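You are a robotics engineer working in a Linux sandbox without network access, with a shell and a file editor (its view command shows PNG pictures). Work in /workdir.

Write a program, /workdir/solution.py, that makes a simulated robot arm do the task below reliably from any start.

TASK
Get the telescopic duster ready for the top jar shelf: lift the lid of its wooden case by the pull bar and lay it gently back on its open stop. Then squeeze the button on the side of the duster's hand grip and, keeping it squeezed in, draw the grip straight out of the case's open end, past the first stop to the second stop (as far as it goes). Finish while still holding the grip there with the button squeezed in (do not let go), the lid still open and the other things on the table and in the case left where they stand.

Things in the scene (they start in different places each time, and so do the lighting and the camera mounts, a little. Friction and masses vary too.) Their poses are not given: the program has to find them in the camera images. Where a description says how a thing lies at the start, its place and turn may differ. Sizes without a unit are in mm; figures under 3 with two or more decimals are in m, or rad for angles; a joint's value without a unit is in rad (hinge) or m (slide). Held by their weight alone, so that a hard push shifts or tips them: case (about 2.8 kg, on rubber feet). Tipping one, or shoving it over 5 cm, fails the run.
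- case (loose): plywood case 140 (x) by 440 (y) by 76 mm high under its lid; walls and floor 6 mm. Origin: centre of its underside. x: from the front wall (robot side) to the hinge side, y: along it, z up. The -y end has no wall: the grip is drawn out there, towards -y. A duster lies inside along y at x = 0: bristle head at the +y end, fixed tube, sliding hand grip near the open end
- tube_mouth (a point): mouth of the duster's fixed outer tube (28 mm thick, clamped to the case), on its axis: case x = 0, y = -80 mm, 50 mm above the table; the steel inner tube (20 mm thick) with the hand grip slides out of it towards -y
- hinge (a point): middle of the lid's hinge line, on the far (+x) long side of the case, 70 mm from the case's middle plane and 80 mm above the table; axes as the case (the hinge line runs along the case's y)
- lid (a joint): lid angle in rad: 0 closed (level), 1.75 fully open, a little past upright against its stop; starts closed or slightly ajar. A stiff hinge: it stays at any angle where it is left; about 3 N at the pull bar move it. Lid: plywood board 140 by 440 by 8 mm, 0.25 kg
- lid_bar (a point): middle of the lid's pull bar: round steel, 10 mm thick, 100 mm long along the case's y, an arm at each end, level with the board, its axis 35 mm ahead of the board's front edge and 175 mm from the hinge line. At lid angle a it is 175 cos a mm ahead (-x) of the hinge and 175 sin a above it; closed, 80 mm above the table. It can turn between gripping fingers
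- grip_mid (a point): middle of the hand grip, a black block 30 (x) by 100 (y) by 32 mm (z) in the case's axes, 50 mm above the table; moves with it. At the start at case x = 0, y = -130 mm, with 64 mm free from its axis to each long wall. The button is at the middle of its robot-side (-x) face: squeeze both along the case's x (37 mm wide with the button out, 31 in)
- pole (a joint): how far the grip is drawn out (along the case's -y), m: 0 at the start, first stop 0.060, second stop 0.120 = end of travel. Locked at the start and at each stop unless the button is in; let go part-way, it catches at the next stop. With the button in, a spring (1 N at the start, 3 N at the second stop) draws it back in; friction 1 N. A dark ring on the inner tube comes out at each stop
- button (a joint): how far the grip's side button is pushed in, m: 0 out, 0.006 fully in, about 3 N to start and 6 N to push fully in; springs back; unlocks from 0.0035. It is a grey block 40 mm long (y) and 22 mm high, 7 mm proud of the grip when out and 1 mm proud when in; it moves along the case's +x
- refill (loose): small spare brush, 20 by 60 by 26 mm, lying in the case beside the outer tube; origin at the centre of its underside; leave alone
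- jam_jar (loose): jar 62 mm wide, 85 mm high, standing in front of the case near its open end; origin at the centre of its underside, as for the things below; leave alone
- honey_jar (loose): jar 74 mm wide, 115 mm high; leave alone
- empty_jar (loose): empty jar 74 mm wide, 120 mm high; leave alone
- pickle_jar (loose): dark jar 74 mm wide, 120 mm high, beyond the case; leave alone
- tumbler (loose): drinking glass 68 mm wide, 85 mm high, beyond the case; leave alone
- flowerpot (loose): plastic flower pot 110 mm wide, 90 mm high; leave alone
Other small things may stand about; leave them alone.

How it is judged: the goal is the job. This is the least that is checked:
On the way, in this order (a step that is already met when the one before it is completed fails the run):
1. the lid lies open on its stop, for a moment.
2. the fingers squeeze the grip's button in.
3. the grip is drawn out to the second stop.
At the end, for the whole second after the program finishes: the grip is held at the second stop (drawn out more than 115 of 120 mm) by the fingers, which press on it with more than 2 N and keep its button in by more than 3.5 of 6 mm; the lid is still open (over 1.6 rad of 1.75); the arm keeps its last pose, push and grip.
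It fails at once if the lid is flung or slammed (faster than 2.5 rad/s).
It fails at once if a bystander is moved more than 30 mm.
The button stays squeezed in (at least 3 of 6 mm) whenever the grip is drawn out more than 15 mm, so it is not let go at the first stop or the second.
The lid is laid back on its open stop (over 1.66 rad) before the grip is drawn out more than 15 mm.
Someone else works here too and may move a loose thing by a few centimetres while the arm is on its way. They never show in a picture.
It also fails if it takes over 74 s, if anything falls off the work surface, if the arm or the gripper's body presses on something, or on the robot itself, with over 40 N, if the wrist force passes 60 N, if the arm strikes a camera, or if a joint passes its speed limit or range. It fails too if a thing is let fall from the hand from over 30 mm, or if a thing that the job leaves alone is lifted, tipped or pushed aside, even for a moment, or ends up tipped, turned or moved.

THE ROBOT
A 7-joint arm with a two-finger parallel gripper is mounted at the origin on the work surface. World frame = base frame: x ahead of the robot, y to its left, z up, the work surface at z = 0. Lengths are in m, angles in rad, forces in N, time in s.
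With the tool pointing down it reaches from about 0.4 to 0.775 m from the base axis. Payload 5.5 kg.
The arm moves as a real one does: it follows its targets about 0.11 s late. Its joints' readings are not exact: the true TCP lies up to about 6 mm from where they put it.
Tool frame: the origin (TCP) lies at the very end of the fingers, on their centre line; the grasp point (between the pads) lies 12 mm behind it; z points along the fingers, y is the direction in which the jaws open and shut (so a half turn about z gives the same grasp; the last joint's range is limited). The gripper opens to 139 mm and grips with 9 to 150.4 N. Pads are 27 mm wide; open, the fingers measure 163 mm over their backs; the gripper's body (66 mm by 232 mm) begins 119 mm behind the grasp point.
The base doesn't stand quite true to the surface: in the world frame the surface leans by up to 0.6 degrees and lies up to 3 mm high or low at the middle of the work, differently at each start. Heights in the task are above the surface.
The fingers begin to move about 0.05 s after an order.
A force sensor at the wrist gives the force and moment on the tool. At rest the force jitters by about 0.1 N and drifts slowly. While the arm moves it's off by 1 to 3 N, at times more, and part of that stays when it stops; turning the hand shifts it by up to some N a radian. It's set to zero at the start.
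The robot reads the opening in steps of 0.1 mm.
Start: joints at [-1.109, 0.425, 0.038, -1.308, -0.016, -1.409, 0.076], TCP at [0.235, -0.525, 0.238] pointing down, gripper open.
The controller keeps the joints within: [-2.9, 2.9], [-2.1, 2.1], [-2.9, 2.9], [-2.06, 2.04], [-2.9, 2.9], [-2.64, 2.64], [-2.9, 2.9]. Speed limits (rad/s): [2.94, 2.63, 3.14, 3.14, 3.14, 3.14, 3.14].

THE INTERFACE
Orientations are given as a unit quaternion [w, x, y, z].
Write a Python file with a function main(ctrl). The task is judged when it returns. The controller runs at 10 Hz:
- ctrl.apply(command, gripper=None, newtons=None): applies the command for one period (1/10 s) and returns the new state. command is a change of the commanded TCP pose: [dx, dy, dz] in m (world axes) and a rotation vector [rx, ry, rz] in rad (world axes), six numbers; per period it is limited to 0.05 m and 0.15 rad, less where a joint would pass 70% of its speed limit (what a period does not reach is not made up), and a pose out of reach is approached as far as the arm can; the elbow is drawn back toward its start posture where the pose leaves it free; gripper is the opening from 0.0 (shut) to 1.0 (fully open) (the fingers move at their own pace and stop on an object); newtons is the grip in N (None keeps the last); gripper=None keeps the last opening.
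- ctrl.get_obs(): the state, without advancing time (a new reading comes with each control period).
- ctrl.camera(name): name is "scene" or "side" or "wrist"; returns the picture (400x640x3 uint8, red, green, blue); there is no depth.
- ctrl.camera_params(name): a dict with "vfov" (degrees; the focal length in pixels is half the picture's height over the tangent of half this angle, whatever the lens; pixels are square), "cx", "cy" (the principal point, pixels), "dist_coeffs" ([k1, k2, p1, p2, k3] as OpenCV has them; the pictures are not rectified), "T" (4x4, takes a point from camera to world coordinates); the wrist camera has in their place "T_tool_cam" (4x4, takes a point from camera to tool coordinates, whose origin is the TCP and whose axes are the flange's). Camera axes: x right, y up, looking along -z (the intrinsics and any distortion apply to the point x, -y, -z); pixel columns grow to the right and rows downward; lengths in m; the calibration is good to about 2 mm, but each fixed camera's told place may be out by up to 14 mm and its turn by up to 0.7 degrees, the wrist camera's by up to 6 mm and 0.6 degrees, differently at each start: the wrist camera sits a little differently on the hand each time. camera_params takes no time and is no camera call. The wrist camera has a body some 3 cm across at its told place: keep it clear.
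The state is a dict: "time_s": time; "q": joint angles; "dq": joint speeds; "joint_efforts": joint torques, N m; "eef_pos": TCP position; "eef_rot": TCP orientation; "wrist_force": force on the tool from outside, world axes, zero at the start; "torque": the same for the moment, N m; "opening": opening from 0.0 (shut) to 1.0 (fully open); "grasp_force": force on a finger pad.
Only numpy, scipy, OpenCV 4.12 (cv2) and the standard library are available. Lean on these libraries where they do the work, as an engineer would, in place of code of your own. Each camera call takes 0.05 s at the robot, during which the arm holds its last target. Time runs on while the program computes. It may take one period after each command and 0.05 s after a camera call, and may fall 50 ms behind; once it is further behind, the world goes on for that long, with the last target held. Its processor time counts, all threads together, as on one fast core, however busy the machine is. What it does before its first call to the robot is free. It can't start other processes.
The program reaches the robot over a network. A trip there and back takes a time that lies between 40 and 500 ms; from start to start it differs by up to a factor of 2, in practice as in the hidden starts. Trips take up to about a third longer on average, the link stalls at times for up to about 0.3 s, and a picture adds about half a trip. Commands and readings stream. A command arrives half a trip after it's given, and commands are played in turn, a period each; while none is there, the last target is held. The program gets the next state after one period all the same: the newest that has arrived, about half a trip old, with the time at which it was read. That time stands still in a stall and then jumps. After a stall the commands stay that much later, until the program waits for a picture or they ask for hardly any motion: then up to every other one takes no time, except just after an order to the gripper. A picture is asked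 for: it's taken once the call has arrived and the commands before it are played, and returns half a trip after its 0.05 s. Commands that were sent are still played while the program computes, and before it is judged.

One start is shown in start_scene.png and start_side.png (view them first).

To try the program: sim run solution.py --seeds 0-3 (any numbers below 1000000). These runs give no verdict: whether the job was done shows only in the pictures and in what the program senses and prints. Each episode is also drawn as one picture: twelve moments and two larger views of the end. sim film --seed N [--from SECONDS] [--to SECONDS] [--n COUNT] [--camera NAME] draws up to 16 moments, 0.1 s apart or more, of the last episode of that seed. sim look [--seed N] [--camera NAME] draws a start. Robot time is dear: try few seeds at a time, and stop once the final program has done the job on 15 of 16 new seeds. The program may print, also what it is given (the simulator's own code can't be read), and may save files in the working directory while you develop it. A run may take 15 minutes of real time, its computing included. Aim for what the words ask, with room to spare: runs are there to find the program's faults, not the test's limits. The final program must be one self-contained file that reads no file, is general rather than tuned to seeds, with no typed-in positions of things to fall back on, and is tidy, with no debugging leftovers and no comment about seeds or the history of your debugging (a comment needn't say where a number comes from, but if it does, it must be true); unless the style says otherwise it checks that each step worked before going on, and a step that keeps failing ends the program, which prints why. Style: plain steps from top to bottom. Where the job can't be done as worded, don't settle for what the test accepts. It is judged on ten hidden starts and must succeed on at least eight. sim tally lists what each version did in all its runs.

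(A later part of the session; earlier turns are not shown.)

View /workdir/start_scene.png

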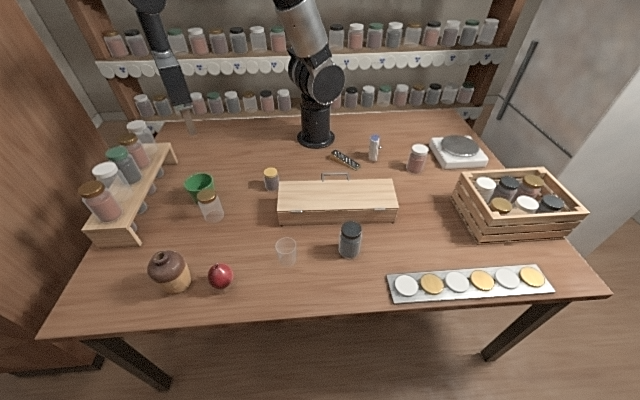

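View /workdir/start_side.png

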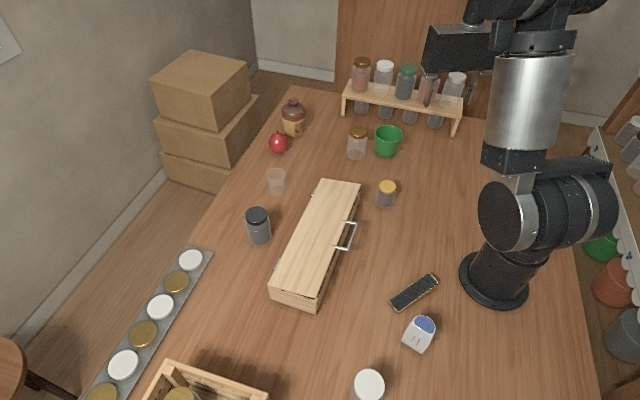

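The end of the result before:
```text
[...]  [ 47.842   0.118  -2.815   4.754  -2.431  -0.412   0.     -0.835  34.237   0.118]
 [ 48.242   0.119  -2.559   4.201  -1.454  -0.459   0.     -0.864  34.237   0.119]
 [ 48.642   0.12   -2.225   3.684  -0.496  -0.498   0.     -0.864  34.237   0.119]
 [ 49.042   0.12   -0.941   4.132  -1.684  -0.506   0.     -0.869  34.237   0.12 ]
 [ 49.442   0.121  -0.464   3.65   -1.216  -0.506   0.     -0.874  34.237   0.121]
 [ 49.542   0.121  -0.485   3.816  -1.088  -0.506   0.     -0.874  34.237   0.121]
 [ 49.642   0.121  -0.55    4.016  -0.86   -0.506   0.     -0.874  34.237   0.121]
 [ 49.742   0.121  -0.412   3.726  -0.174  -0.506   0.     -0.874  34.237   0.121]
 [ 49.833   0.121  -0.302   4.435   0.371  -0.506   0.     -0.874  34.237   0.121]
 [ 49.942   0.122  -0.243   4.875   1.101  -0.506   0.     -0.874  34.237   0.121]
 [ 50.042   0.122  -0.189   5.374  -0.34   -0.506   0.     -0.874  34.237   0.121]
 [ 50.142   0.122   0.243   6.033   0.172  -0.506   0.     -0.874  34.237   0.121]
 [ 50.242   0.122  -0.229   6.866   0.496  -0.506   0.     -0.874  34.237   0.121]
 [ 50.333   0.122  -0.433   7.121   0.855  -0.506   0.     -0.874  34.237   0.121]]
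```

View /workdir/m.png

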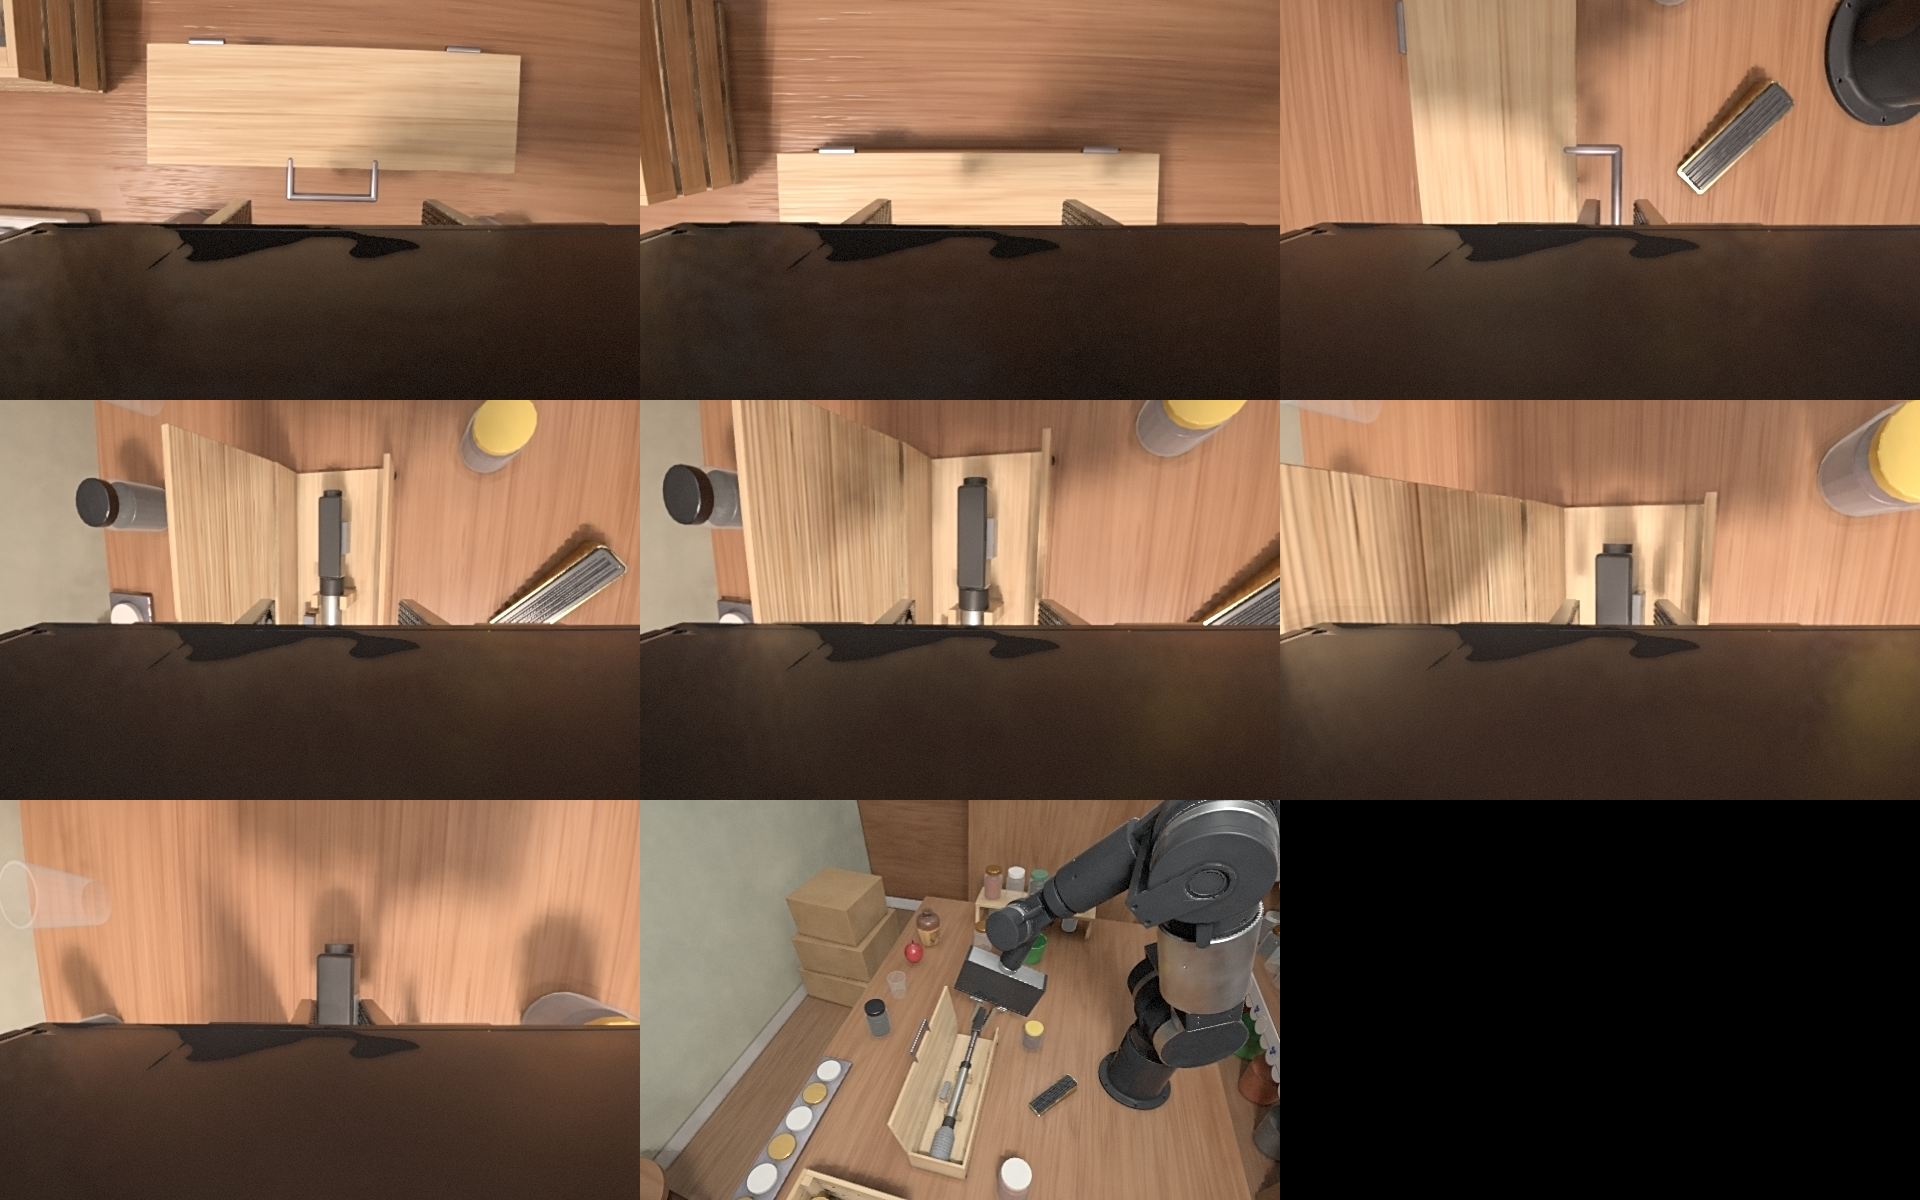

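```bash
cd /workdir; python3 - <<'E'
s=open('part3.py').read()
s=s.replace("SQUEEZED = (0.028, 0.0345)  # gap between the leaning fingers with the button in","SQUEEZED = (0.030, 0.0365)  # the leaning fingers stand about 34 mm apart with the button in, 40 out")
s=s.replace("    robot.step(robot.tool())    # take back what was commanded while that reading was on its way\n","    robot.halt(case[:3, 0])\n")
s=s.replace("            robot.step(robot.tool())\n","            robot.halt(outward)\n")
a=s.index("        lid, support = fit_outline(view, raised_lid_outline()");b=s.index("            return case\n    raise StepFailed(\"the wrist camera does not show the grip")
s=s[:a]+"        if back < 0.1 and shift < 0.008 and lid_lies_back(view, case):\n"+s[b:]
s=s.replace('''def find_grip(''','''def lid_lies_back(view, case):
    """Whether the lid's upper edge shows at the stop, against the table or the room beyond it."""
    for mix in (PALE_WOOD, np.negative(GREYNESS), BRIGHTNESS):
        lid, support = fit_outline(view, raised_lid_outline(mix), case @ pose(HINGE, (0, LID_STOP, 0)),
                                   [FIXED] * 4 + [0.1, FIXED])
        print('lid', case_and_angle(lid)[1], support)  #DBG
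        if support[0] > 0.4 and abs(case_and_angle(lid)[1] - LID_STOP) < 0.06:
            return True
    return False


def find_grip(''')
s=s.replace("eased(8)","eased(7.5)")
open('part3.py','w').write(s)
s=open('part1.py').read()
a=s.index("def raised_lid_outline");b=s.index("def bar_outline")
s=s[:a]+'''def raised_lid_outline(mix):
    """The raised lid's upper edge as seen from above the grip, in the lid's frame."""
    x, z = -LID_WIDTH, LID_THICKNESS / 2
    return Outline(np.array([[(x, -0.20, z), (x, -0.09, z)]]), mix)


'''+s[b:]
open('part1.py','w').write(s)
s=open('part2.py').read()
s=s.replace("/ 0.8, 0.5)","/ 0.9, 0.5)").replace('''    def set_gap(''','''    def halt(self, direction):
        """Take back the travel that was commanded while the latest reading was on its way."""
        lead = difference(self.target, self.tool())[:3] @ direction
        self.step(pose(-lead * direction) @ self.target)

    def set_gap(''')
open('part2.py','w').write(s)
E
cat part1.py part2.py part3.py hook.py > dev.py; sim run dev.py --seeds 6,8,13,18
```

```text
seed 6: ran (51.37 s, 0.27 s of it while the program computed)
  peaks (forces smoothed over 0.04 s; joint_speed as a share of its limit): {'wrist_N': 12.74, 'joint_speed': 0.38}
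  printed:
    mount [ 0.0003 -0.0044  0.0061 -0.0003 -0.0006  0.0031]
    case [ 0.6448 -0.027   0.0006  0.      0.      0.0506] 0.1066548761094106 11.0417
    confirm [-0.0007 -0.      0.0014 -0.     -0.     -0.0005] [0.  0.3 0.  0.4] [ 0.001 -0.001] [1.     1.     0.6333 1.    ]
    stop 1.7554000000000038 1.7520805743343055 [1.9 2.  1.3 1.3 2.1 2.5 5.2 7.2] [0.0013 0.0001 0.0002] 31.35
    grip [-0.      0.0358 -0.      0.      0.     -0.0123] [0.5    1.     1.     0.5333 0.3   ]
    grip [-0.0005 -0.0013 -0.      0.      0.     -0.002 ] [1. 1. 1. 1. 1.]
    lid 1.7575288442452996 [0.9667]
    end [-3.3338  8.0347  2.6068] 0.03423689257390051 25.715876816585084 [-0.4684  0.6334  0.0485 -1.5111  0.1632 -0.7375  0.9825]
    Holding the grip at the second stop, 120.3 mm out, with the button in.
    data/r_06260.pkl
seed 8: stopped at 39.38 s: the force at the wrist passed 60 N (39.38 s, 0.28 s of it while the program computed)
  peaks (forces smoothed over 0.04 s; joint_speed as a share of its limit): {'wrist_N': 62.49, 'joint_speed': 0.41}
  printed:
    mount [ 0.001  -0.0012  0.0029  0.0024  0.0009 -0.0053]
    case [ 0.5534  0.2125 -0.0011  0.      0.      0.0661] 0.030171566757721025 11.575
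    confirm [-0.0013  0.     -0.0001 -0.     -0.      0.0022] [0.     0.3333 0.     0.3667] [0. 0.] [1. 1. 0. 1.]
    stop 1.757800000000004 2.9798260163636883 [2.3 2.4 2.5 2.  2.2 3.2 5.8 7.2] [ 0.0008  0.0001 -0.    ] 31.9083
    grip [-0.047  -0.0001  0.      0.     -0.     -0.0165] [1.  0.  1.  1.  0.6]
    grip [ 0.0011 -0.0012 -0.     -0.      0.      0.0215] [1.     0.0667 1.     0.9667 0.5333]
    lid 1.6660157590373381 [0.3667]
    lid 1.7500000000688316 [0.]
    lid 1.7222306518251325 [0.9]
seed 13: ran (52.24 s, 0.21 s of it while the program computed)
  peaks (forces smoothed over 0.04 s; joint_speed as a share of its limit): {'wrist_N': 13.39, 'joint_speed': 0.42}
  printed:
    mount [-0.0006 -0.0063  0.0042  0.001  -0.001  -0.0009]
    case [0.4642 0.2717 0.0021 0.     0.     0.3041] 0.17184286949409272 12.0667
    confirm [-0.0016  0.     -0.0012 -0.      0.     -0.0015] [0.  0.4 0.  0.4] [ 0.    -0.002] [0.5 1.  1.  0. ]
    stop 1.7470000000000032 3.894950561752619 [4.1 3.9 4.  3.8 3.7 5.  6.3 7.7] [ 0.0018  0.0006 -0.0011] 31.55
    grip [-0.0015 -0.0017  0.      0.     -0.      0.0002] [1. 1. 1. 1. 1.]
    grip [ 0.0006 -0.0001 -0.      0.      0.     -0.0033] [1. 1. 1. 1. 1.]
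    lid 1.7676278913270467 [0.7333]
    end [-3.4078  7.7677  0.4158] 0.034364167267483786 25.08449281976482 [ 0.1905  0.3795 -0.1616 -1.9967  0.2849 -0.4946  1.0876]
    Holding the grip at the second stop, 121.2 mm out, with the button in.
    data/r_62353.pkl
seed 18: ran (49.98 s, 0.19 s of it while the program computed)
  peaks (forces smoothed over 0.04 s; joint_speed as a share of its limit): {'wrist_N': 14.47, 'joint_speed': 0.41}
  printed:
    mount [ 0.003  -0.0037  0.0052  0.0018  0.0008 -0.0049]
    case [ 0.6067  0.1565  0.0032  0.      0.     -0.3315] 0.08394257527421081 11.1333
    confirm [-0.0013 -0.      0.0007 -0.     -0.      0.0016] [0.     0.3667 0.     0.4   ] [-0.    -0.001] [0.6333 0.9    1.     1.    ]
    stop 1.7386000000000026 1.464551462719762 [1.3 1.4 1.4 1.2 1.2 2.2 3.7 5.1] [ 0.0014 -0.0005 -0.0007] 29.5667
    grip [-0.0011 -0.001  -0.     -0.      0.     -0.0001] [1.  1.  0.9 1.  1. ]
    grip [ 0.0004  0.0003 -0.     -0.      0.     -0.0056] [1.     1.     0.5333 1.     1.    ]
    lid 1.7386741359519413 [1.]
    end [-2.0906  7.7069 -6.6569] 0.03360051910598415 24.582778789971496 [ 0.233   0.4001 -0.2921 -2.0304  0.0504 -0.4406  1.8433]
    Holding the grip at the second stop, 120.7 mm out, with the button in.
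    data/r_70851.pkl
seed 6 drawn, picture: /workdir/pics/film_9_6.png
seed 8 drawn, picture: /workdir/pics/film_9_8.png
seed 13 drawn, picture: /workdir/pics/film_9_13.png
seed 18 drawn, picture: /workdir/pics/film_9_18.png
4 run
```

```bash
cd /workdir; ls data; sim film --seed 8 --from 35 --to 39.3 --n 6 --camera wrist; python3 -c "
import pickle,cv2,numpy as np
R=[]
for f in ('06260','62353','70851'):
    p=[x[1][:250] for x in pickle.load(open(f'data/r_{f}.pkl','rb'))['pics']]
    m=np.clip(p[5]@np.array([-1,2,-.2]),0,255).astype('uint8')
    R+=[np.hstack(p[2:5]),np.hstack([p[5],p[6],np.dstack([m]*3)])]
cv2.imwrite('m.png',np.vstack(R)[...,::-1])"
```

View /workdir/m.png

```text
kin.pkl
probe5.pkl
r_06260.pkl
r_12389.pkl
r_62353.pkl
r_70851.pkl
picture: /workdir/pics/part_0_8.png
```

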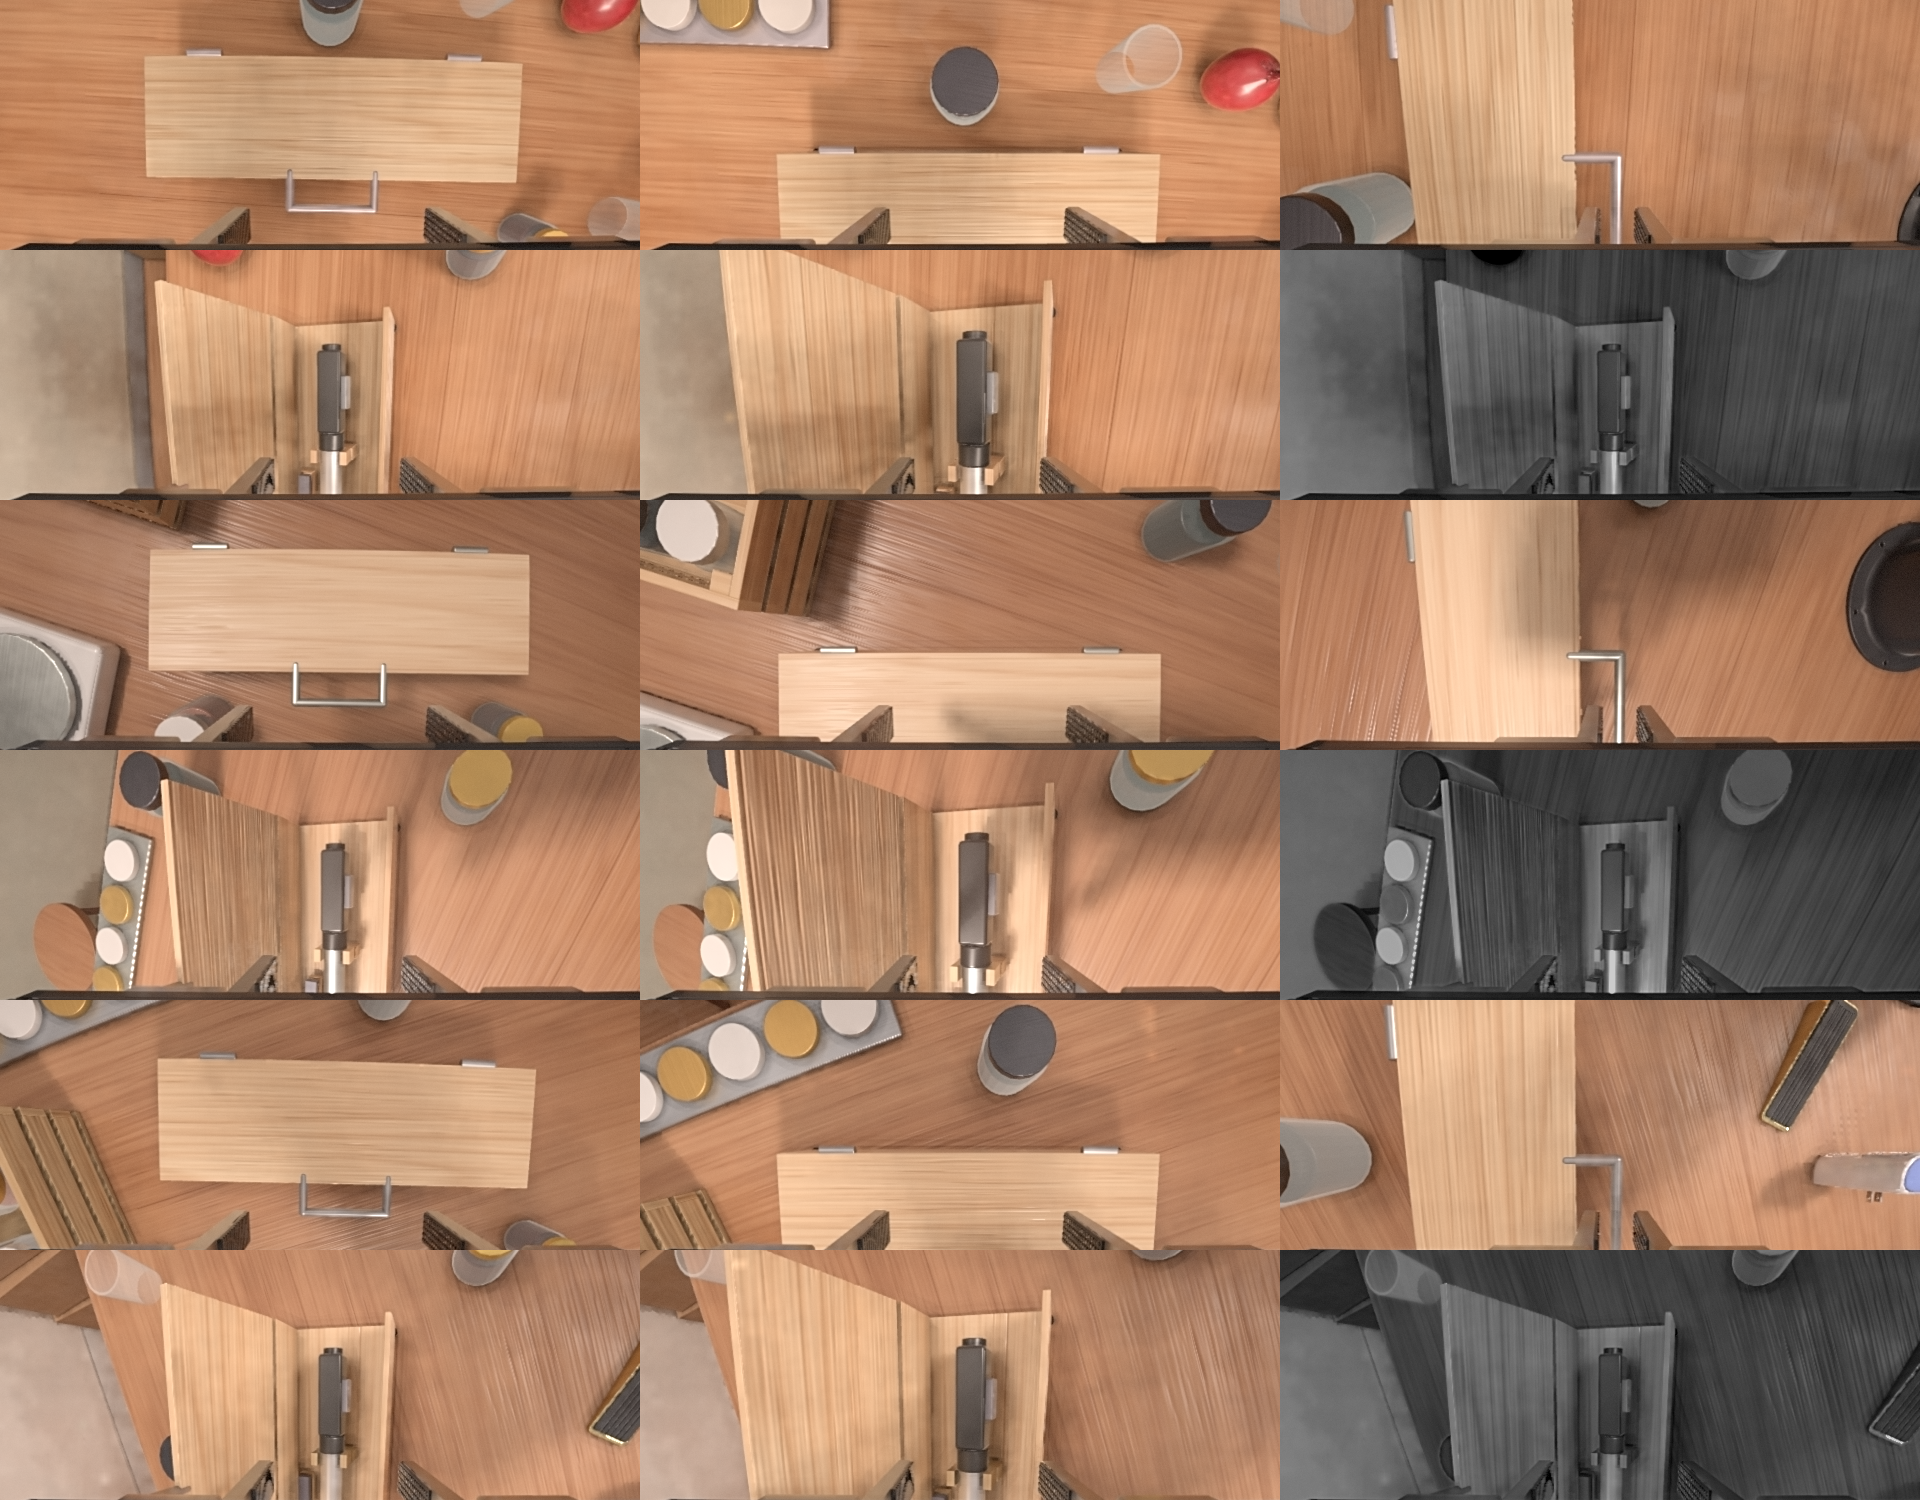

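View /workdir/pics/part_0_8.png

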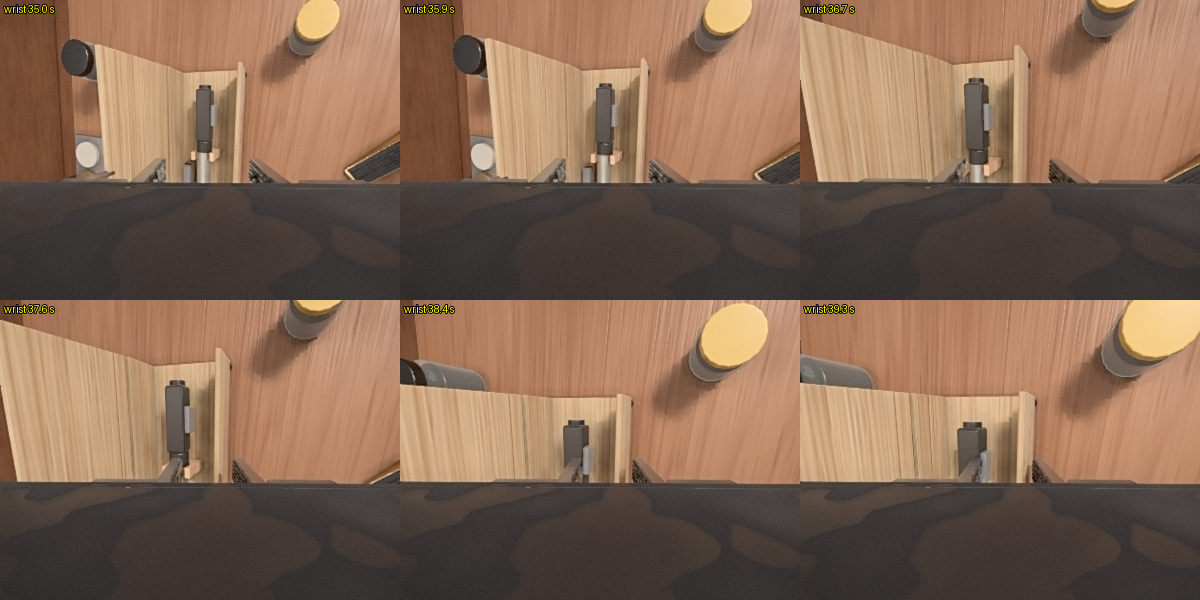

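```bash
cd /workdir; python3 - <<'E'
s=open('part1.py').read()
s=s.replace("# Straight edges (start, end), each with its brighter side on the left in the given RGB mix.","# Straight edges (start, end) and an RGB mix, for all or for each, that is higher on their left.")
s=s.replace("GREYNESS = (-1.0, 0.0, 1.0)\n","WARMTH = (1.0, 0.0, -1.0)\nGREYNESS = (-1.0, 0.0, 1.0)\nWOOD_NOT_BLACK = (1.2, 0.0, -0.9)\n")
s=s.replace("(0.055, floor_y, floor_z)]]), PALE_WOOD)","(0.045, floor_y, floor_z)]]),\n                   [WOOD_NOT_BLACK] * 4 + [PALE_WOOD])")
a=s.index("    def contrast(");b=s.index("def search_lid")
s=s[:a]+'''    def colours(self, pixels):
        """RGB at the pixels; NaN outside the picture."""
        table = pixels.reshape(len(pixels), -1, 2).astype(np.float32)
        rgb = cv2.remap(self.rgb, table, None, cv2.INTER_LINEAR, borderValue=(np.nan,) * 3)
        return rgb.reshape(*pixels.shape[:-1], 3)

    def contrast(self, pixels, normals, mix):
        """Rise of the colour mix across the pixels along the normals; zero outside the picture."""
        rise = self.colours(pixels + normals) - self.colours(pixels - normals)
        return np.nan_to_num(rise @ np.float32(mix).reshape(-1, 3, 1))[..., 0]


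'''+s[b:]
s=s.replace("per_step, 1), normals, outline.mix)","per_step, 1), 1.5 * normals, outline.mix)").replace("contrast / 40","contrast / 60")
open('part1.py','w').write(s)
s=open('part3.py').read()
a=s.index("def find_grip(");b=s.index("def squeeze_grip")
s=s[:a]+'''def see_grip(view, case):
    """The grip's pose in a wrist picture; None unless all its edges and its colour are right."""
    grip = slide_outline(view, grip_outline(), case @ pose(GRIP), 0.05, 0.002)
    grip, support = fit_outline(view, grip_outline(), grip,
                                [0.01, 0.01, FIXED, FIXED, FIXED, 0.05], (6, 3))
    top = [(x, y, GRIP_HALF_SIZE[2]) for x in (-0.009, 0.009) for y in np.linspace(-0.043, 0.043, 9)]
    red, _, blue = view.colours(view.project(transform(grip, top))).T
    print('grip', difference(np.linalg.inv(case @ pose(GRIP)) @ grip, np.eye(4)), support, np.max((red - blue) / (red + 20)))  #DBG
    colourless = np.all(red - blue < 0.27 * (red + 20))
    return grip if support.min() > 0.6 and colourless else None


def find_grip(robot, case):
    """Look into the open case, from high up and then close: its pose, with the lid laid back."""
    robot.glide(hand_on_grip(case, back=0.23, along=0.06), 0.15)
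    robot.set_gap(0.10)
    back = 0.15
    for along in (0.06, 0.06, 0.07, 0.05):
        robot.move(hand_on_grip(case, back, along), 0.10)
        view = robot.look("wrist")
        grip = see_grip(view, case)
        if grip is None:
            problem = "the wrist camera does not show the grip"
            continue
        shift = np.linalg.norm(grip[:3, 3] - transform(case, GRIP))
        case = grip @ pose(-GRIP)
        if back < 0.1 and shift < 0.008:
            return case
        problem = "the case keeps moving"
        if lid_lies_back(view, case):
            back = 0.07
        else:
            problem = "the lid does not show at its open stop"
    raise StepFailed(problem)


'''+s[b:]
a=s.index("def find_grip(");b=s.index("def squeeze_grip")
s=s[:a]+'''def find_grip(robot, case):
    """The case's pose by its grip, from high up and then close; checks that the lid lies back."""
    robot.glide(hand_on_grip(case, back=0.23, along=0.06), 0.15)
    robot.set_gap(0.10)
    grip_seen = lid_seen = False
    for back in (0.15, 0.07, 0.09, 0.07):
        robot.move(hand_on_grip(case, back, along=0.06), 0.10)
        view = robot.look("wrist")
        grip = see_grip(view, case)
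        if grip is None:
            continue
        grip_seen = back < 0.1 and np.linalg.norm(grip[:3, 3] - transform(case, GRIP)) < 0.008
        case = grip @ pose(-GRIP)
        lid_seen = lid_seen or lid_lies_back(view, case)
        if grip_seen and lid_seen:
            return case
    raise StepFailed("the lid does not show at its open stop" if grip_seen
                     else "the wrist camera does not show the grip clearly")


'''+s[b:]
open('part3.py','w').write(s)
E
cat > t3.py <<'E'
import glob,pickle,time
exec(open('part1.py').read()+open('part2.py').read()+open('part3.py').read())
np.set_printoptions(precision=4,suppress=True,linewidth=150)
def tcp(o):return pose(o['eef_pos'],Rotation.from_quat(o['eef_rot'],scalar_first=True).as_rotvec())
rng=np.random.default_rng(0);_p=print
for f in sorted(glob.glob('data/r_*')):
    d=pickle.load(open(f,'rb'));P=d['P'];S=d['pics'];M=P['wrist']['T_tool_cam'];V=lambda i:View(S[i][1],P['wrist'],tcp(S[i][2])@M)
    if len(S)!=10: _p(f,'skip');continue
    ol=finger_outline(.139);T=tcp(S[3][2]);F,s=fit_outline(V(3),ol,slide_outline(V(3),ol,T,.011,.001),[.004]*3+[.003]*3,(4,2));M=np.linalg.inv(F)@T@M
    L0,s0=search_lid([View(S[i][1],P[S[i][0]],P[S[i][0]]['T']) for i in(0,1)],(.58,0),.42,.006)
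    L,s1=search_lid([V(2)],case_and_angle(L0)[0][:3,3],.1,.005);L,s2=fit_outline(V(2),lid_outline(),L,[.02,.02,.01,.02,.1,.05]);C,_=case_and_angle(L)
    print=_p;print(f,s,round(s0,2),round(s1,2),s2)
    G=[see_grip(V(i),C) for i in(5,6)];lid_lies_back(V(5),G[0]@pose(-GRIP))
    r,_,b=V(6).colours(V(6).project(transform(C,[(x,y,.006) for x in(-.04,.05) for y in(-.17,-.13,-.1)]))).T;print('wood',((r-b)/(r+20)).min())
    print=lambda *a:None;out=[];acc=0
    for k in range(12):
        a=rng.uniform(0,6.28) if k>3 else k*np.pi/2;D=pose(rng.uniform(.02,.04)*np.array([np.cos(a),np.sin(a),0]),(0,0,rng.uniform(-.08,.08)*(k>3)))
        g=see_grip(V(5),C@D);out.append(None if g is None else round(float(np.linalg.norm((g-G[0])[:3,3])*1000),1))
        acc+=confirm_lid(V(4),C@D@np.linalg.inv(C)@L) is not None
    _p('moved: grip err',out,'bar false accepts',acc)
E
python3 t3.py
```

```text
data/r_06260.pkl [1. 1. 1. 1. 1. 1.] 0.88 0.91 [1.     0.8    1.     0.9333]
grip [-0.0008 -0.0011  0.      0.     -0.     -0.0034] [1. 1. 1. 1. 1.] 0.17950758
grip [-0.0007 -0.0016 -0.      0.      0.     -0.0028] [1. 1. 1. 1. 1.] 0.19814676
lid 1.7740446012556497 [1.]
wood 0.35426968
moved: grip err [0.0, 0.0, 0.0, 0.0, 0.0, 0.0, 0.0, 0.0, 0.0, 0.0, 0.0, 0.0] bar false accepts 0
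data/r_12389.pkl [1. 1. 1. 1. 1. 1.] 0.87 0.87 [1.     0.8    1.     0.9333]
grip [-0.0011 -0.0002 -0.      0.      0.     -0.0018] [1. 1. 1. 1. 1.] 0.15496774
grip [-0.0009 -0.0009 -0.      0.      0.     -0.0047] [1. 1. 1. 1. 1.] 0.14685489
lid 1.7512557769581902 [1.]
wood 0.30145803
moved: grip err [0.1, 0.1, 0.0, 0.0, 0.0, 0.0, 0.0, 0.0, 0.1, 0.0, 0.0, 0.1] bar false accepts 0
data/r_62353.pkl [1. 1. 1. 1. 1. 1.] 0.62 0.86 [1.     0.7667 1.     0.9333]
grip [-0.0038 -0.0014 -0.     -0.      0.      0.0002] [1. 1. 1. 1. 1.] 0.1807709
grip [-0.0031 -0.0015 -0.      0.      0.     -0.004 ] [1. 1. 1. 1. 1.] 0.20250686
lid 1.7559264484769863 [1.]
wood 0.29197648
moved: grip err [0.0, 0.0, 0.0, 0.1, 0.0, None, 0.0, 0.0, 0.0, 0.0, 0.0, 0.0] bar false accepts 0
data/r_70851.pkl [1. 1. 1. 1. 1. 1.] 0.88 0.94 [1.     0.8667 1.     0.9333]
grip [-0.0019 -0.0013 -0.     -0.      0.      0.0011] [1. 1. 1. 1. 1.] 0.16275148
grip [-0.0015 -0.0012 -0.     -0.      0.     -0.0035] [1. 1. 1. 1. 1.] 0.17529792
lid 1.7453078986945214 [1.]
wood 0.35319343
moved: grip err [0.0, 0.0, 0.0, 0.0, 0.0, 0.0, 0.0, 0.0, 0.0, 0.0, 0.0, 0.0] bar false accepts 0
```

```bash
cd /workdir; python3 - <<'E'
s=open('part3.py').read()
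a=s.index("    top = [(x, y, GRIP_HALF");b=s.index("def find_grip(")
s=s[:a]+'''
    def tint(xs, z):
        spots = [(x, y, z) for x in xs for y in np.linspace(-0.043, 0.043, 9)]
        red, _, blue = view.colours(view.project(transform(grip, spots))).T
        return np.median((red - blue) / (red + 20))

    top, floor = tint((-0.009, 0.009), GRIP_HALF_SIZE[2]), tint((-0.035, 0.045), -0.044)
    print('grip', difference(np.linalg.inv(case @ pose(GRIP)) @ grip, np.eye(4)), support, top / floor)  #DBG
    return grip if support.min() > 0.6 and top < 0.7 * floor else None


'''+s[b:]
open('part3.py','w').write(s)
E
cat > sm.py <<'E'
import sys,pickle,numpy as np
np.set_printoptions(precision=2,suppress=True,linewidth=200)
for f in sys.argv[1:]:
    d=pickle.load(open(f,'rb'));a=np.array(d['TR']);b=np.array(d['TR2'])
    if len(b):print(f,'pic time %.2f'%(d['pics'][1][2]['time_s']-d['pics'][0][2]['time_s']),'rad',a[:,2].min().round(1),a[:,2].max().round(1),'draw F',b[:,2:5].min(0),b[:,2:5].max(0),'give',b[8,5:8],b[-1,5:8],'gap',b[:,8].min().round(1),b[:,8].max().round(1))
E
cat part1.py part2.py part3.py hook.py > dev.py; sim run dev.py --seeds 8,0,7,9; python3 sm.py data/r_*
```

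```text
seed 8: ran (40.66 s, 0.09 s of it while the program computed)
  peaks (forces smoothed over 0.04 s; joint_speed as a share of its limit): {'wrist_N': 13.75, 'joint_speed': 0.41}
  printed:
    mount [ 0.001  -0.0012  0.0029  0.0023  0.0009 -0.0055]
    case [ 0.5534  0.2125 -0.0011  0.      0.      0.0662] 0.030389301472932714 11.575
    confirm [-0.0014  0.      0.     -0.     -0.      0.0027] [0.     0.3333 0.     0.3667] [0. 0.] [1.     0.9667 0.     1.    ]
    stop 1.756600000000004 2.817376682804679 [2.2 2.3 2.4 2.5 2.  2.2 4.9 6.8] [ 0.0008  0.0001 -0.    ] 31.8
    grip [-0.0017 -0.0004  0.      0.     -0.     -0.0075] [1. 1. 0. 0. 1.] 0.3221507
    grip [-0.0012 -0.0007  0.     -0.     -0.     -0.0011] [1. 1. 0. 0. 1.] 0.31890348
    grip [-0.0015 -0.0011  0.     -0.     -0.      0.0005] [1. 1. 0. 0. 1.] 0.31745073
    grip [-0.0012 -0.0009  0.     -0.     -0.     -0.001 ] [1. 1. 0. 0. 1.] 0.3144621
    Stopped: the wrist camera does not show the grip clearly.
    data/r_17095.pkl
seed 0: ran (52.93 s, 0.14 s of it while the program computed)
  peaks (forces smoothed over 0.04 s; joint_speed as a share of its limit): {'wrist_N': 24.92, 'joint_speed': 0.39}
  printed:
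    mount [ 0.0029 -0.004   0.0031 -0.0012  0.0006  0.0047]
    case [ 0.5312  0.0729  0.0026  0.      0.     -0.3002] 0.031206109645973895 10.7417
    confirm [-0.0006  0.      0.0011 -0.      0.      0.003 ] [0.     0.4333 0.     0.3333] [ 0.    -0.001] [1. 1. 1. 1.]
    stop 1.7614000000000043 2.7837679724141915 [2.4 2.3 2.5 2.6 2.4 2.7 5.1 6.7] [-0.0015  0.0005  0.0032] 31.1917
    grip [-0.0013 -0.0002  0.      0.     -0.     -0.0042] [1.     1.     0.1333 0.1    1.    ] 0.35694984
    grip [-0.0006 -0.0004 -0.      0.      0.      0.0004] [1.     1.     1.     0.3667 1.    ] 0.33948705
    grip [-0.0008 -0.0005 -0.     -0.      0.      0.0043] [1.     1.     1.     0.4667 1.    ] 0.3549736
    grip [-0.0002 -0.0002 -0.      0.      0.      0.0017] [1.     1.     1.     0.9667 1.    ] 0.34256554
    lid 1.7441584848839584 [0.8333]
    end [ 1.0763  2.1166 -8.7861] 0.03398234318673397 24.50523755568952 [ 0.1423  0.4044 -0.5123 -2.0504  0.4491 -0.4691  1.1854]
    Holding the grip at the second stop, 120.8 mm out, with the button in.
    data/r_10885.pkl
seed 7: ran (53.1 s, 0.15 s of it while the program computed)
  peaks (forces smoothed over 0.04 s; joint_speed as a share of its limit): {'wrist_N': 23.18, 'joint_speed': 0.38}
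  printed:
    mount [ 0.0002 -0.0016  0.0029 -0.0007 -0.0004  0.0041]
    case [0.5565 0.2411 0.0036 0.     0.     0.1471] -0.005210747362087001 11.075
    confirm [ 0.0003  0.     -0.0011  0.     -0.     -0.0051] [0.     0.4333 0.     0.4   ] [-0.001 -0.001] [0.3333 1.     0.0667 1.    ]
    stop 1.7602000000000042 3.4830659278432625 [3.5 3.5 3.4 3.4 3.5 3.9 6.7 8. ] [-0.0023 -0.0003  0.0033] 31.85
    grip [-0.0002  0.0009 -0.      0.      0.      0.0064] [1. 1. 1. 1. 1.] 0.3619861
    lid 1.7576849314667464 [0.9]
    grip [ 0.0007 -0.0005 -0.     -0.      0.     -0.0019] [1.     1.     1.     0.9667 1.    ] 0.3565248
    end [ 2.0592  4.9564 -2.9383] 0.034364167267483786 25.072470994200557 [ 0.1116  0.4529 -0.1181 -1.8775  0.1839 -0.5215  1.291 ]
    Holding the grip at the second stop, 121.3 mm out, with the button in.
    data/r_91444.pkl
seed 9: ran (39.45 s, 0.08 s of it while the program computed)
  peaks (forces smoothed over 0.04 s; joint_speed as a share of its limit): {'wrist_N': 18.49, 'joint_speed': 0.4}
  printed:
    mount [-0.0007 -0.0055  0.003   0.0007 -0.002  -0.0005]
    case [ 0.6351 -0.0311 -0.0007  0.      0.      0.2783] 0.1143431483658475 10.3833
    confirm [-0.0017 -0.     -0.0012 -0.      0.      0.0018] [0.  0.4 0.  0.4] [0. 0.] [1.  1.  1.  0.6]
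    stop 1.7638000000000045 2.6558983622016705 [2.8 2.7 2.7 2.5 2.5 3.6 4.7 5.8] [-0.0005 -0.0001  0.0017] 31.1667
    grip [-0.0009 -0.002  -0.     -0.      0.     -0.0021] [1. 1. 1. 1. 1.] 0.7906889
    grip [-0.0005 -0.0018 -0.      0.      0.     -0.0033] [1. 1. 1. 1. 1.] 0.72689325
    grip [-0.0008 -0.002  -0.     -0.      0.     -0.002 ] [1. 1. 1. 1. 1.] 0.7409146
    grip [-0.0004 -0.0018 -0.     -0.      0.     -0.0029] [1. 1. 1. 1. 1.] 0.73188573
    Stopped: the wrist camera does not show the grip clearly.
    data/r_92124.pkl
seed 0 drawn, picture: /workdir/pics/film_13_0.png
seed 7 drawn, picture: /workdir/pics/film_13_7.png
seed 8 drawn, picture: /workdir/pics/film_13_8.png
seed 9 drawn, picture: /workdir/pics/film_13_9.png
4 run
data/r_06260.pkl pic time 0.15 rad -12.3 9.1 draw F [-3.78 -0.27 -4.07] [5.13 6.95 5.55] give [-0.01  0.    0.24] [-0.09  0.   -0.22] gap 34.2 34.2
data/r_10885.pkl pic time 0.14 rad -1.6 24.0 draw F [ -4.96  -1.64 -11.9 ] [ 6.25  7.43 10.96] give [-0.15  0.    0.83] [-0.79 -0.   -0.38] gap 34.0 34.1
data/r_12389.pkl pic time 0.37 rad -1.7 19.2 draw F [ -4.1    0.05 -12.02] [ 6.04  7.12 11.33] give [-0.19  0.    0.87] [-0.51  0.   -0.87] gap 34.2 34.2
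data/r_62353.pkl pic time 0.20 rad -12.9 7.8 draw F [ -5.6    0.1  -13.26] [7.2  7.2  9.78] give [-0.1   0.    0.73] [-0.15  0.02 -0.7 ] gap 34.4 34.4
data/r_70851.pkl pic time 0.14 rad -12.8 7.5 draw F [-5.38 -0.93 -7.75] [ 6.83  6.85 14.66] give [-0.05  0.    0.2 ] [ 1.15 -0.06 -0.04] gap 33.6 33.7
data/r_91444.pkl pic time 0.12 rad -0.8 23.1 draw F [ -7.57   0.78 -12.83] [ 5.65  7.67 15.  ] give [0.   0.   0.06] [-0.37  0.   -1.31] gap 34.4 34.4
```

```bash
cd /workdir; python3 -c "
import pickle,cv2,numpy as np
R=[]
for f in ('17095','10885','92124'):
    p=[cv2.resize(x[1][30:240,270:430],None,fx=2.4,fy=2.4,interpolation=cv2.INTER_CUBIC) for x in pickle.load(open(f'data/r_{f}.pkl','rb'))['pics']]
    m=[np.dstack([np.clip(p[6]@np.array(w),0,255).astype('uint8')]*3) for w in([2.4,0,-1.8],[1,0,0],[.6,1,-.8])]
    R+=[np.hstack([p[5],p[6],*m])]
cv2.imwrite('m.png',np.vstack(R)[...,::-1])"; python3 tr.py data/r_10885.pkl | tail -36
```

View /workdir/m.png

```text
 [30.792  1.757  2.112  2.599 -1.536  0.471  3.188]
 [30.883  1.758  2.603  2.411 -1.535  0.47   3.194]
 [30.992  1.759  2.364  2.665 -1.533  0.47   3.205]
 [31.092  1.76   2.86   5.101 -1.532  0.469  3.214]
 [31.192  1.761  3.436  6.73  -1.529  0.468  3.227]]
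[[ 41.433   0.     -3.584  -1.464  10.605  -0.02    0.      0.093  33.982  -0.   ]
 [ 41.842   0.     -3.746  -1.424  10.657  -0.098   0.      0.461  33.982  -0.   ]
 [ 42.242   0.     -1.641   0.072  10.181  -0.153   0.      0.826  33.982  -0.   ]
 [ 42.633   0.003   1.058   1.945   5.628  -0.153   0.      1.151  34.11    0.   ]
 [ 43.042   0.01    4.753   2.625  -7.44   -0.054  -0.004   1.065  33.982   0.006]
 [ 43.442   0.02    4.292   2.378  -8.962   0.049  -0.004   0.833  33.982   0.015]
 [ 43.842   0.031   2.158   2.58  -11.88    0.125  -0.004   0.464  33.982   0.026]
 [ 44.242   0.045  -2.145   3.022  -4.222   0.142  -0.004   0.134  33.982   0.038]
 [ 44.642   0.058  -4.133   2.621  -1.29    0.047  -0.004   0.089  33.982   0.052]
 [ 45.042   0.072  -3.16    3.256  -3.322  -0.049  -0.004   0.046  33.982   0.066]
 [ 45.442   0.086  -4.119   3.238  -4.626  -0.117  -0.004  -0.106  33.982   0.08 ]
 [ 45.842   0.097  -4.602   3.971  -1.995  -0.222  -0.004  -0.22   33.982   0.09 ]
 [ 46.242   0.107  -3.929   3.462  -2.824  -0.325  -0.004  -0.263  33.982   0.101]
 [ 46.642   0.114  -3.172   3.858  -3.077  -0.414  -0.004  -0.339  33.982   0.11 ]
 [ 47.042   0.117  -3.266   4.038  -2.863  -0.483  -0.004  -0.4    33.982   0.116]
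 [ 47.442   0.117  -3.168   4.196  -1.881  -0.552  -0.004  -0.436  33.982   0.118]
 [ 47.833   0.118  -3.738   3.919   1.451  -0.616  -0.004  -0.443  33.982   0.118]
 [ 48.233   0.118  -2.914   3.807   0.724  -0.681  -0.004  -0.437  33.982   0.119]
 [ 48.642   0.119  -2.505   3.93    2.388  -0.722  -0.004  -0.415  33.982   0.119]
 [ 49.042   0.12   -2.091   4.14    1.643  -0.756  -0.004  -0.385  33.982   0.12 ]
 [ 49.442   0.12   -1.839   4.006   0.67   -0.774  -0.004  -0.383  33.982   0.12 ]
 [ 49.542   0.12   -1.91    4.133   0.304  -0.777  -0.004  -0.383  33.982   0.12 ]
 [ 49.642   0.121  -1.859   4.002  -0.233  -0.78   -0.004  -0.383  33.982   0.121]
 [ 49.742   0.121  -1.584   4.17   -0.269  -0.783  -0.004  -0.383  33.982   0.121]
 [ 49.842   0.121  -1.621   4.041  -0.305  -0.783  -0.004  -0.383  33.982   0.121]
 [ 49.942   0.121  -1.463   3.963  -0.325  -0.784  -0.004  -0.383  33.982   0.121]
 [ 50.033   0.121  -1.612   4.752  -0.012  -0.784  -0.004  -0.383  33.982   0.121]
 [ 50.133   0.121  -1.432   5.726   0.17   -0.784  -0.004  -0.383  33.982   0.121]
 [ 50.242   0.121  -2.041   6.126   0.627  -0.784  -0.004  -0.383  33.982   0.121]
 [ 50.333   0.122  -1.832   6.694   1.093  -0.789  -0.004  -0.383  33.982   0.121]
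 [ 50.442   0.122  -1.729   7.432   1.388  -0.791  -0.004  -0.383  33.982   0.121]]
```

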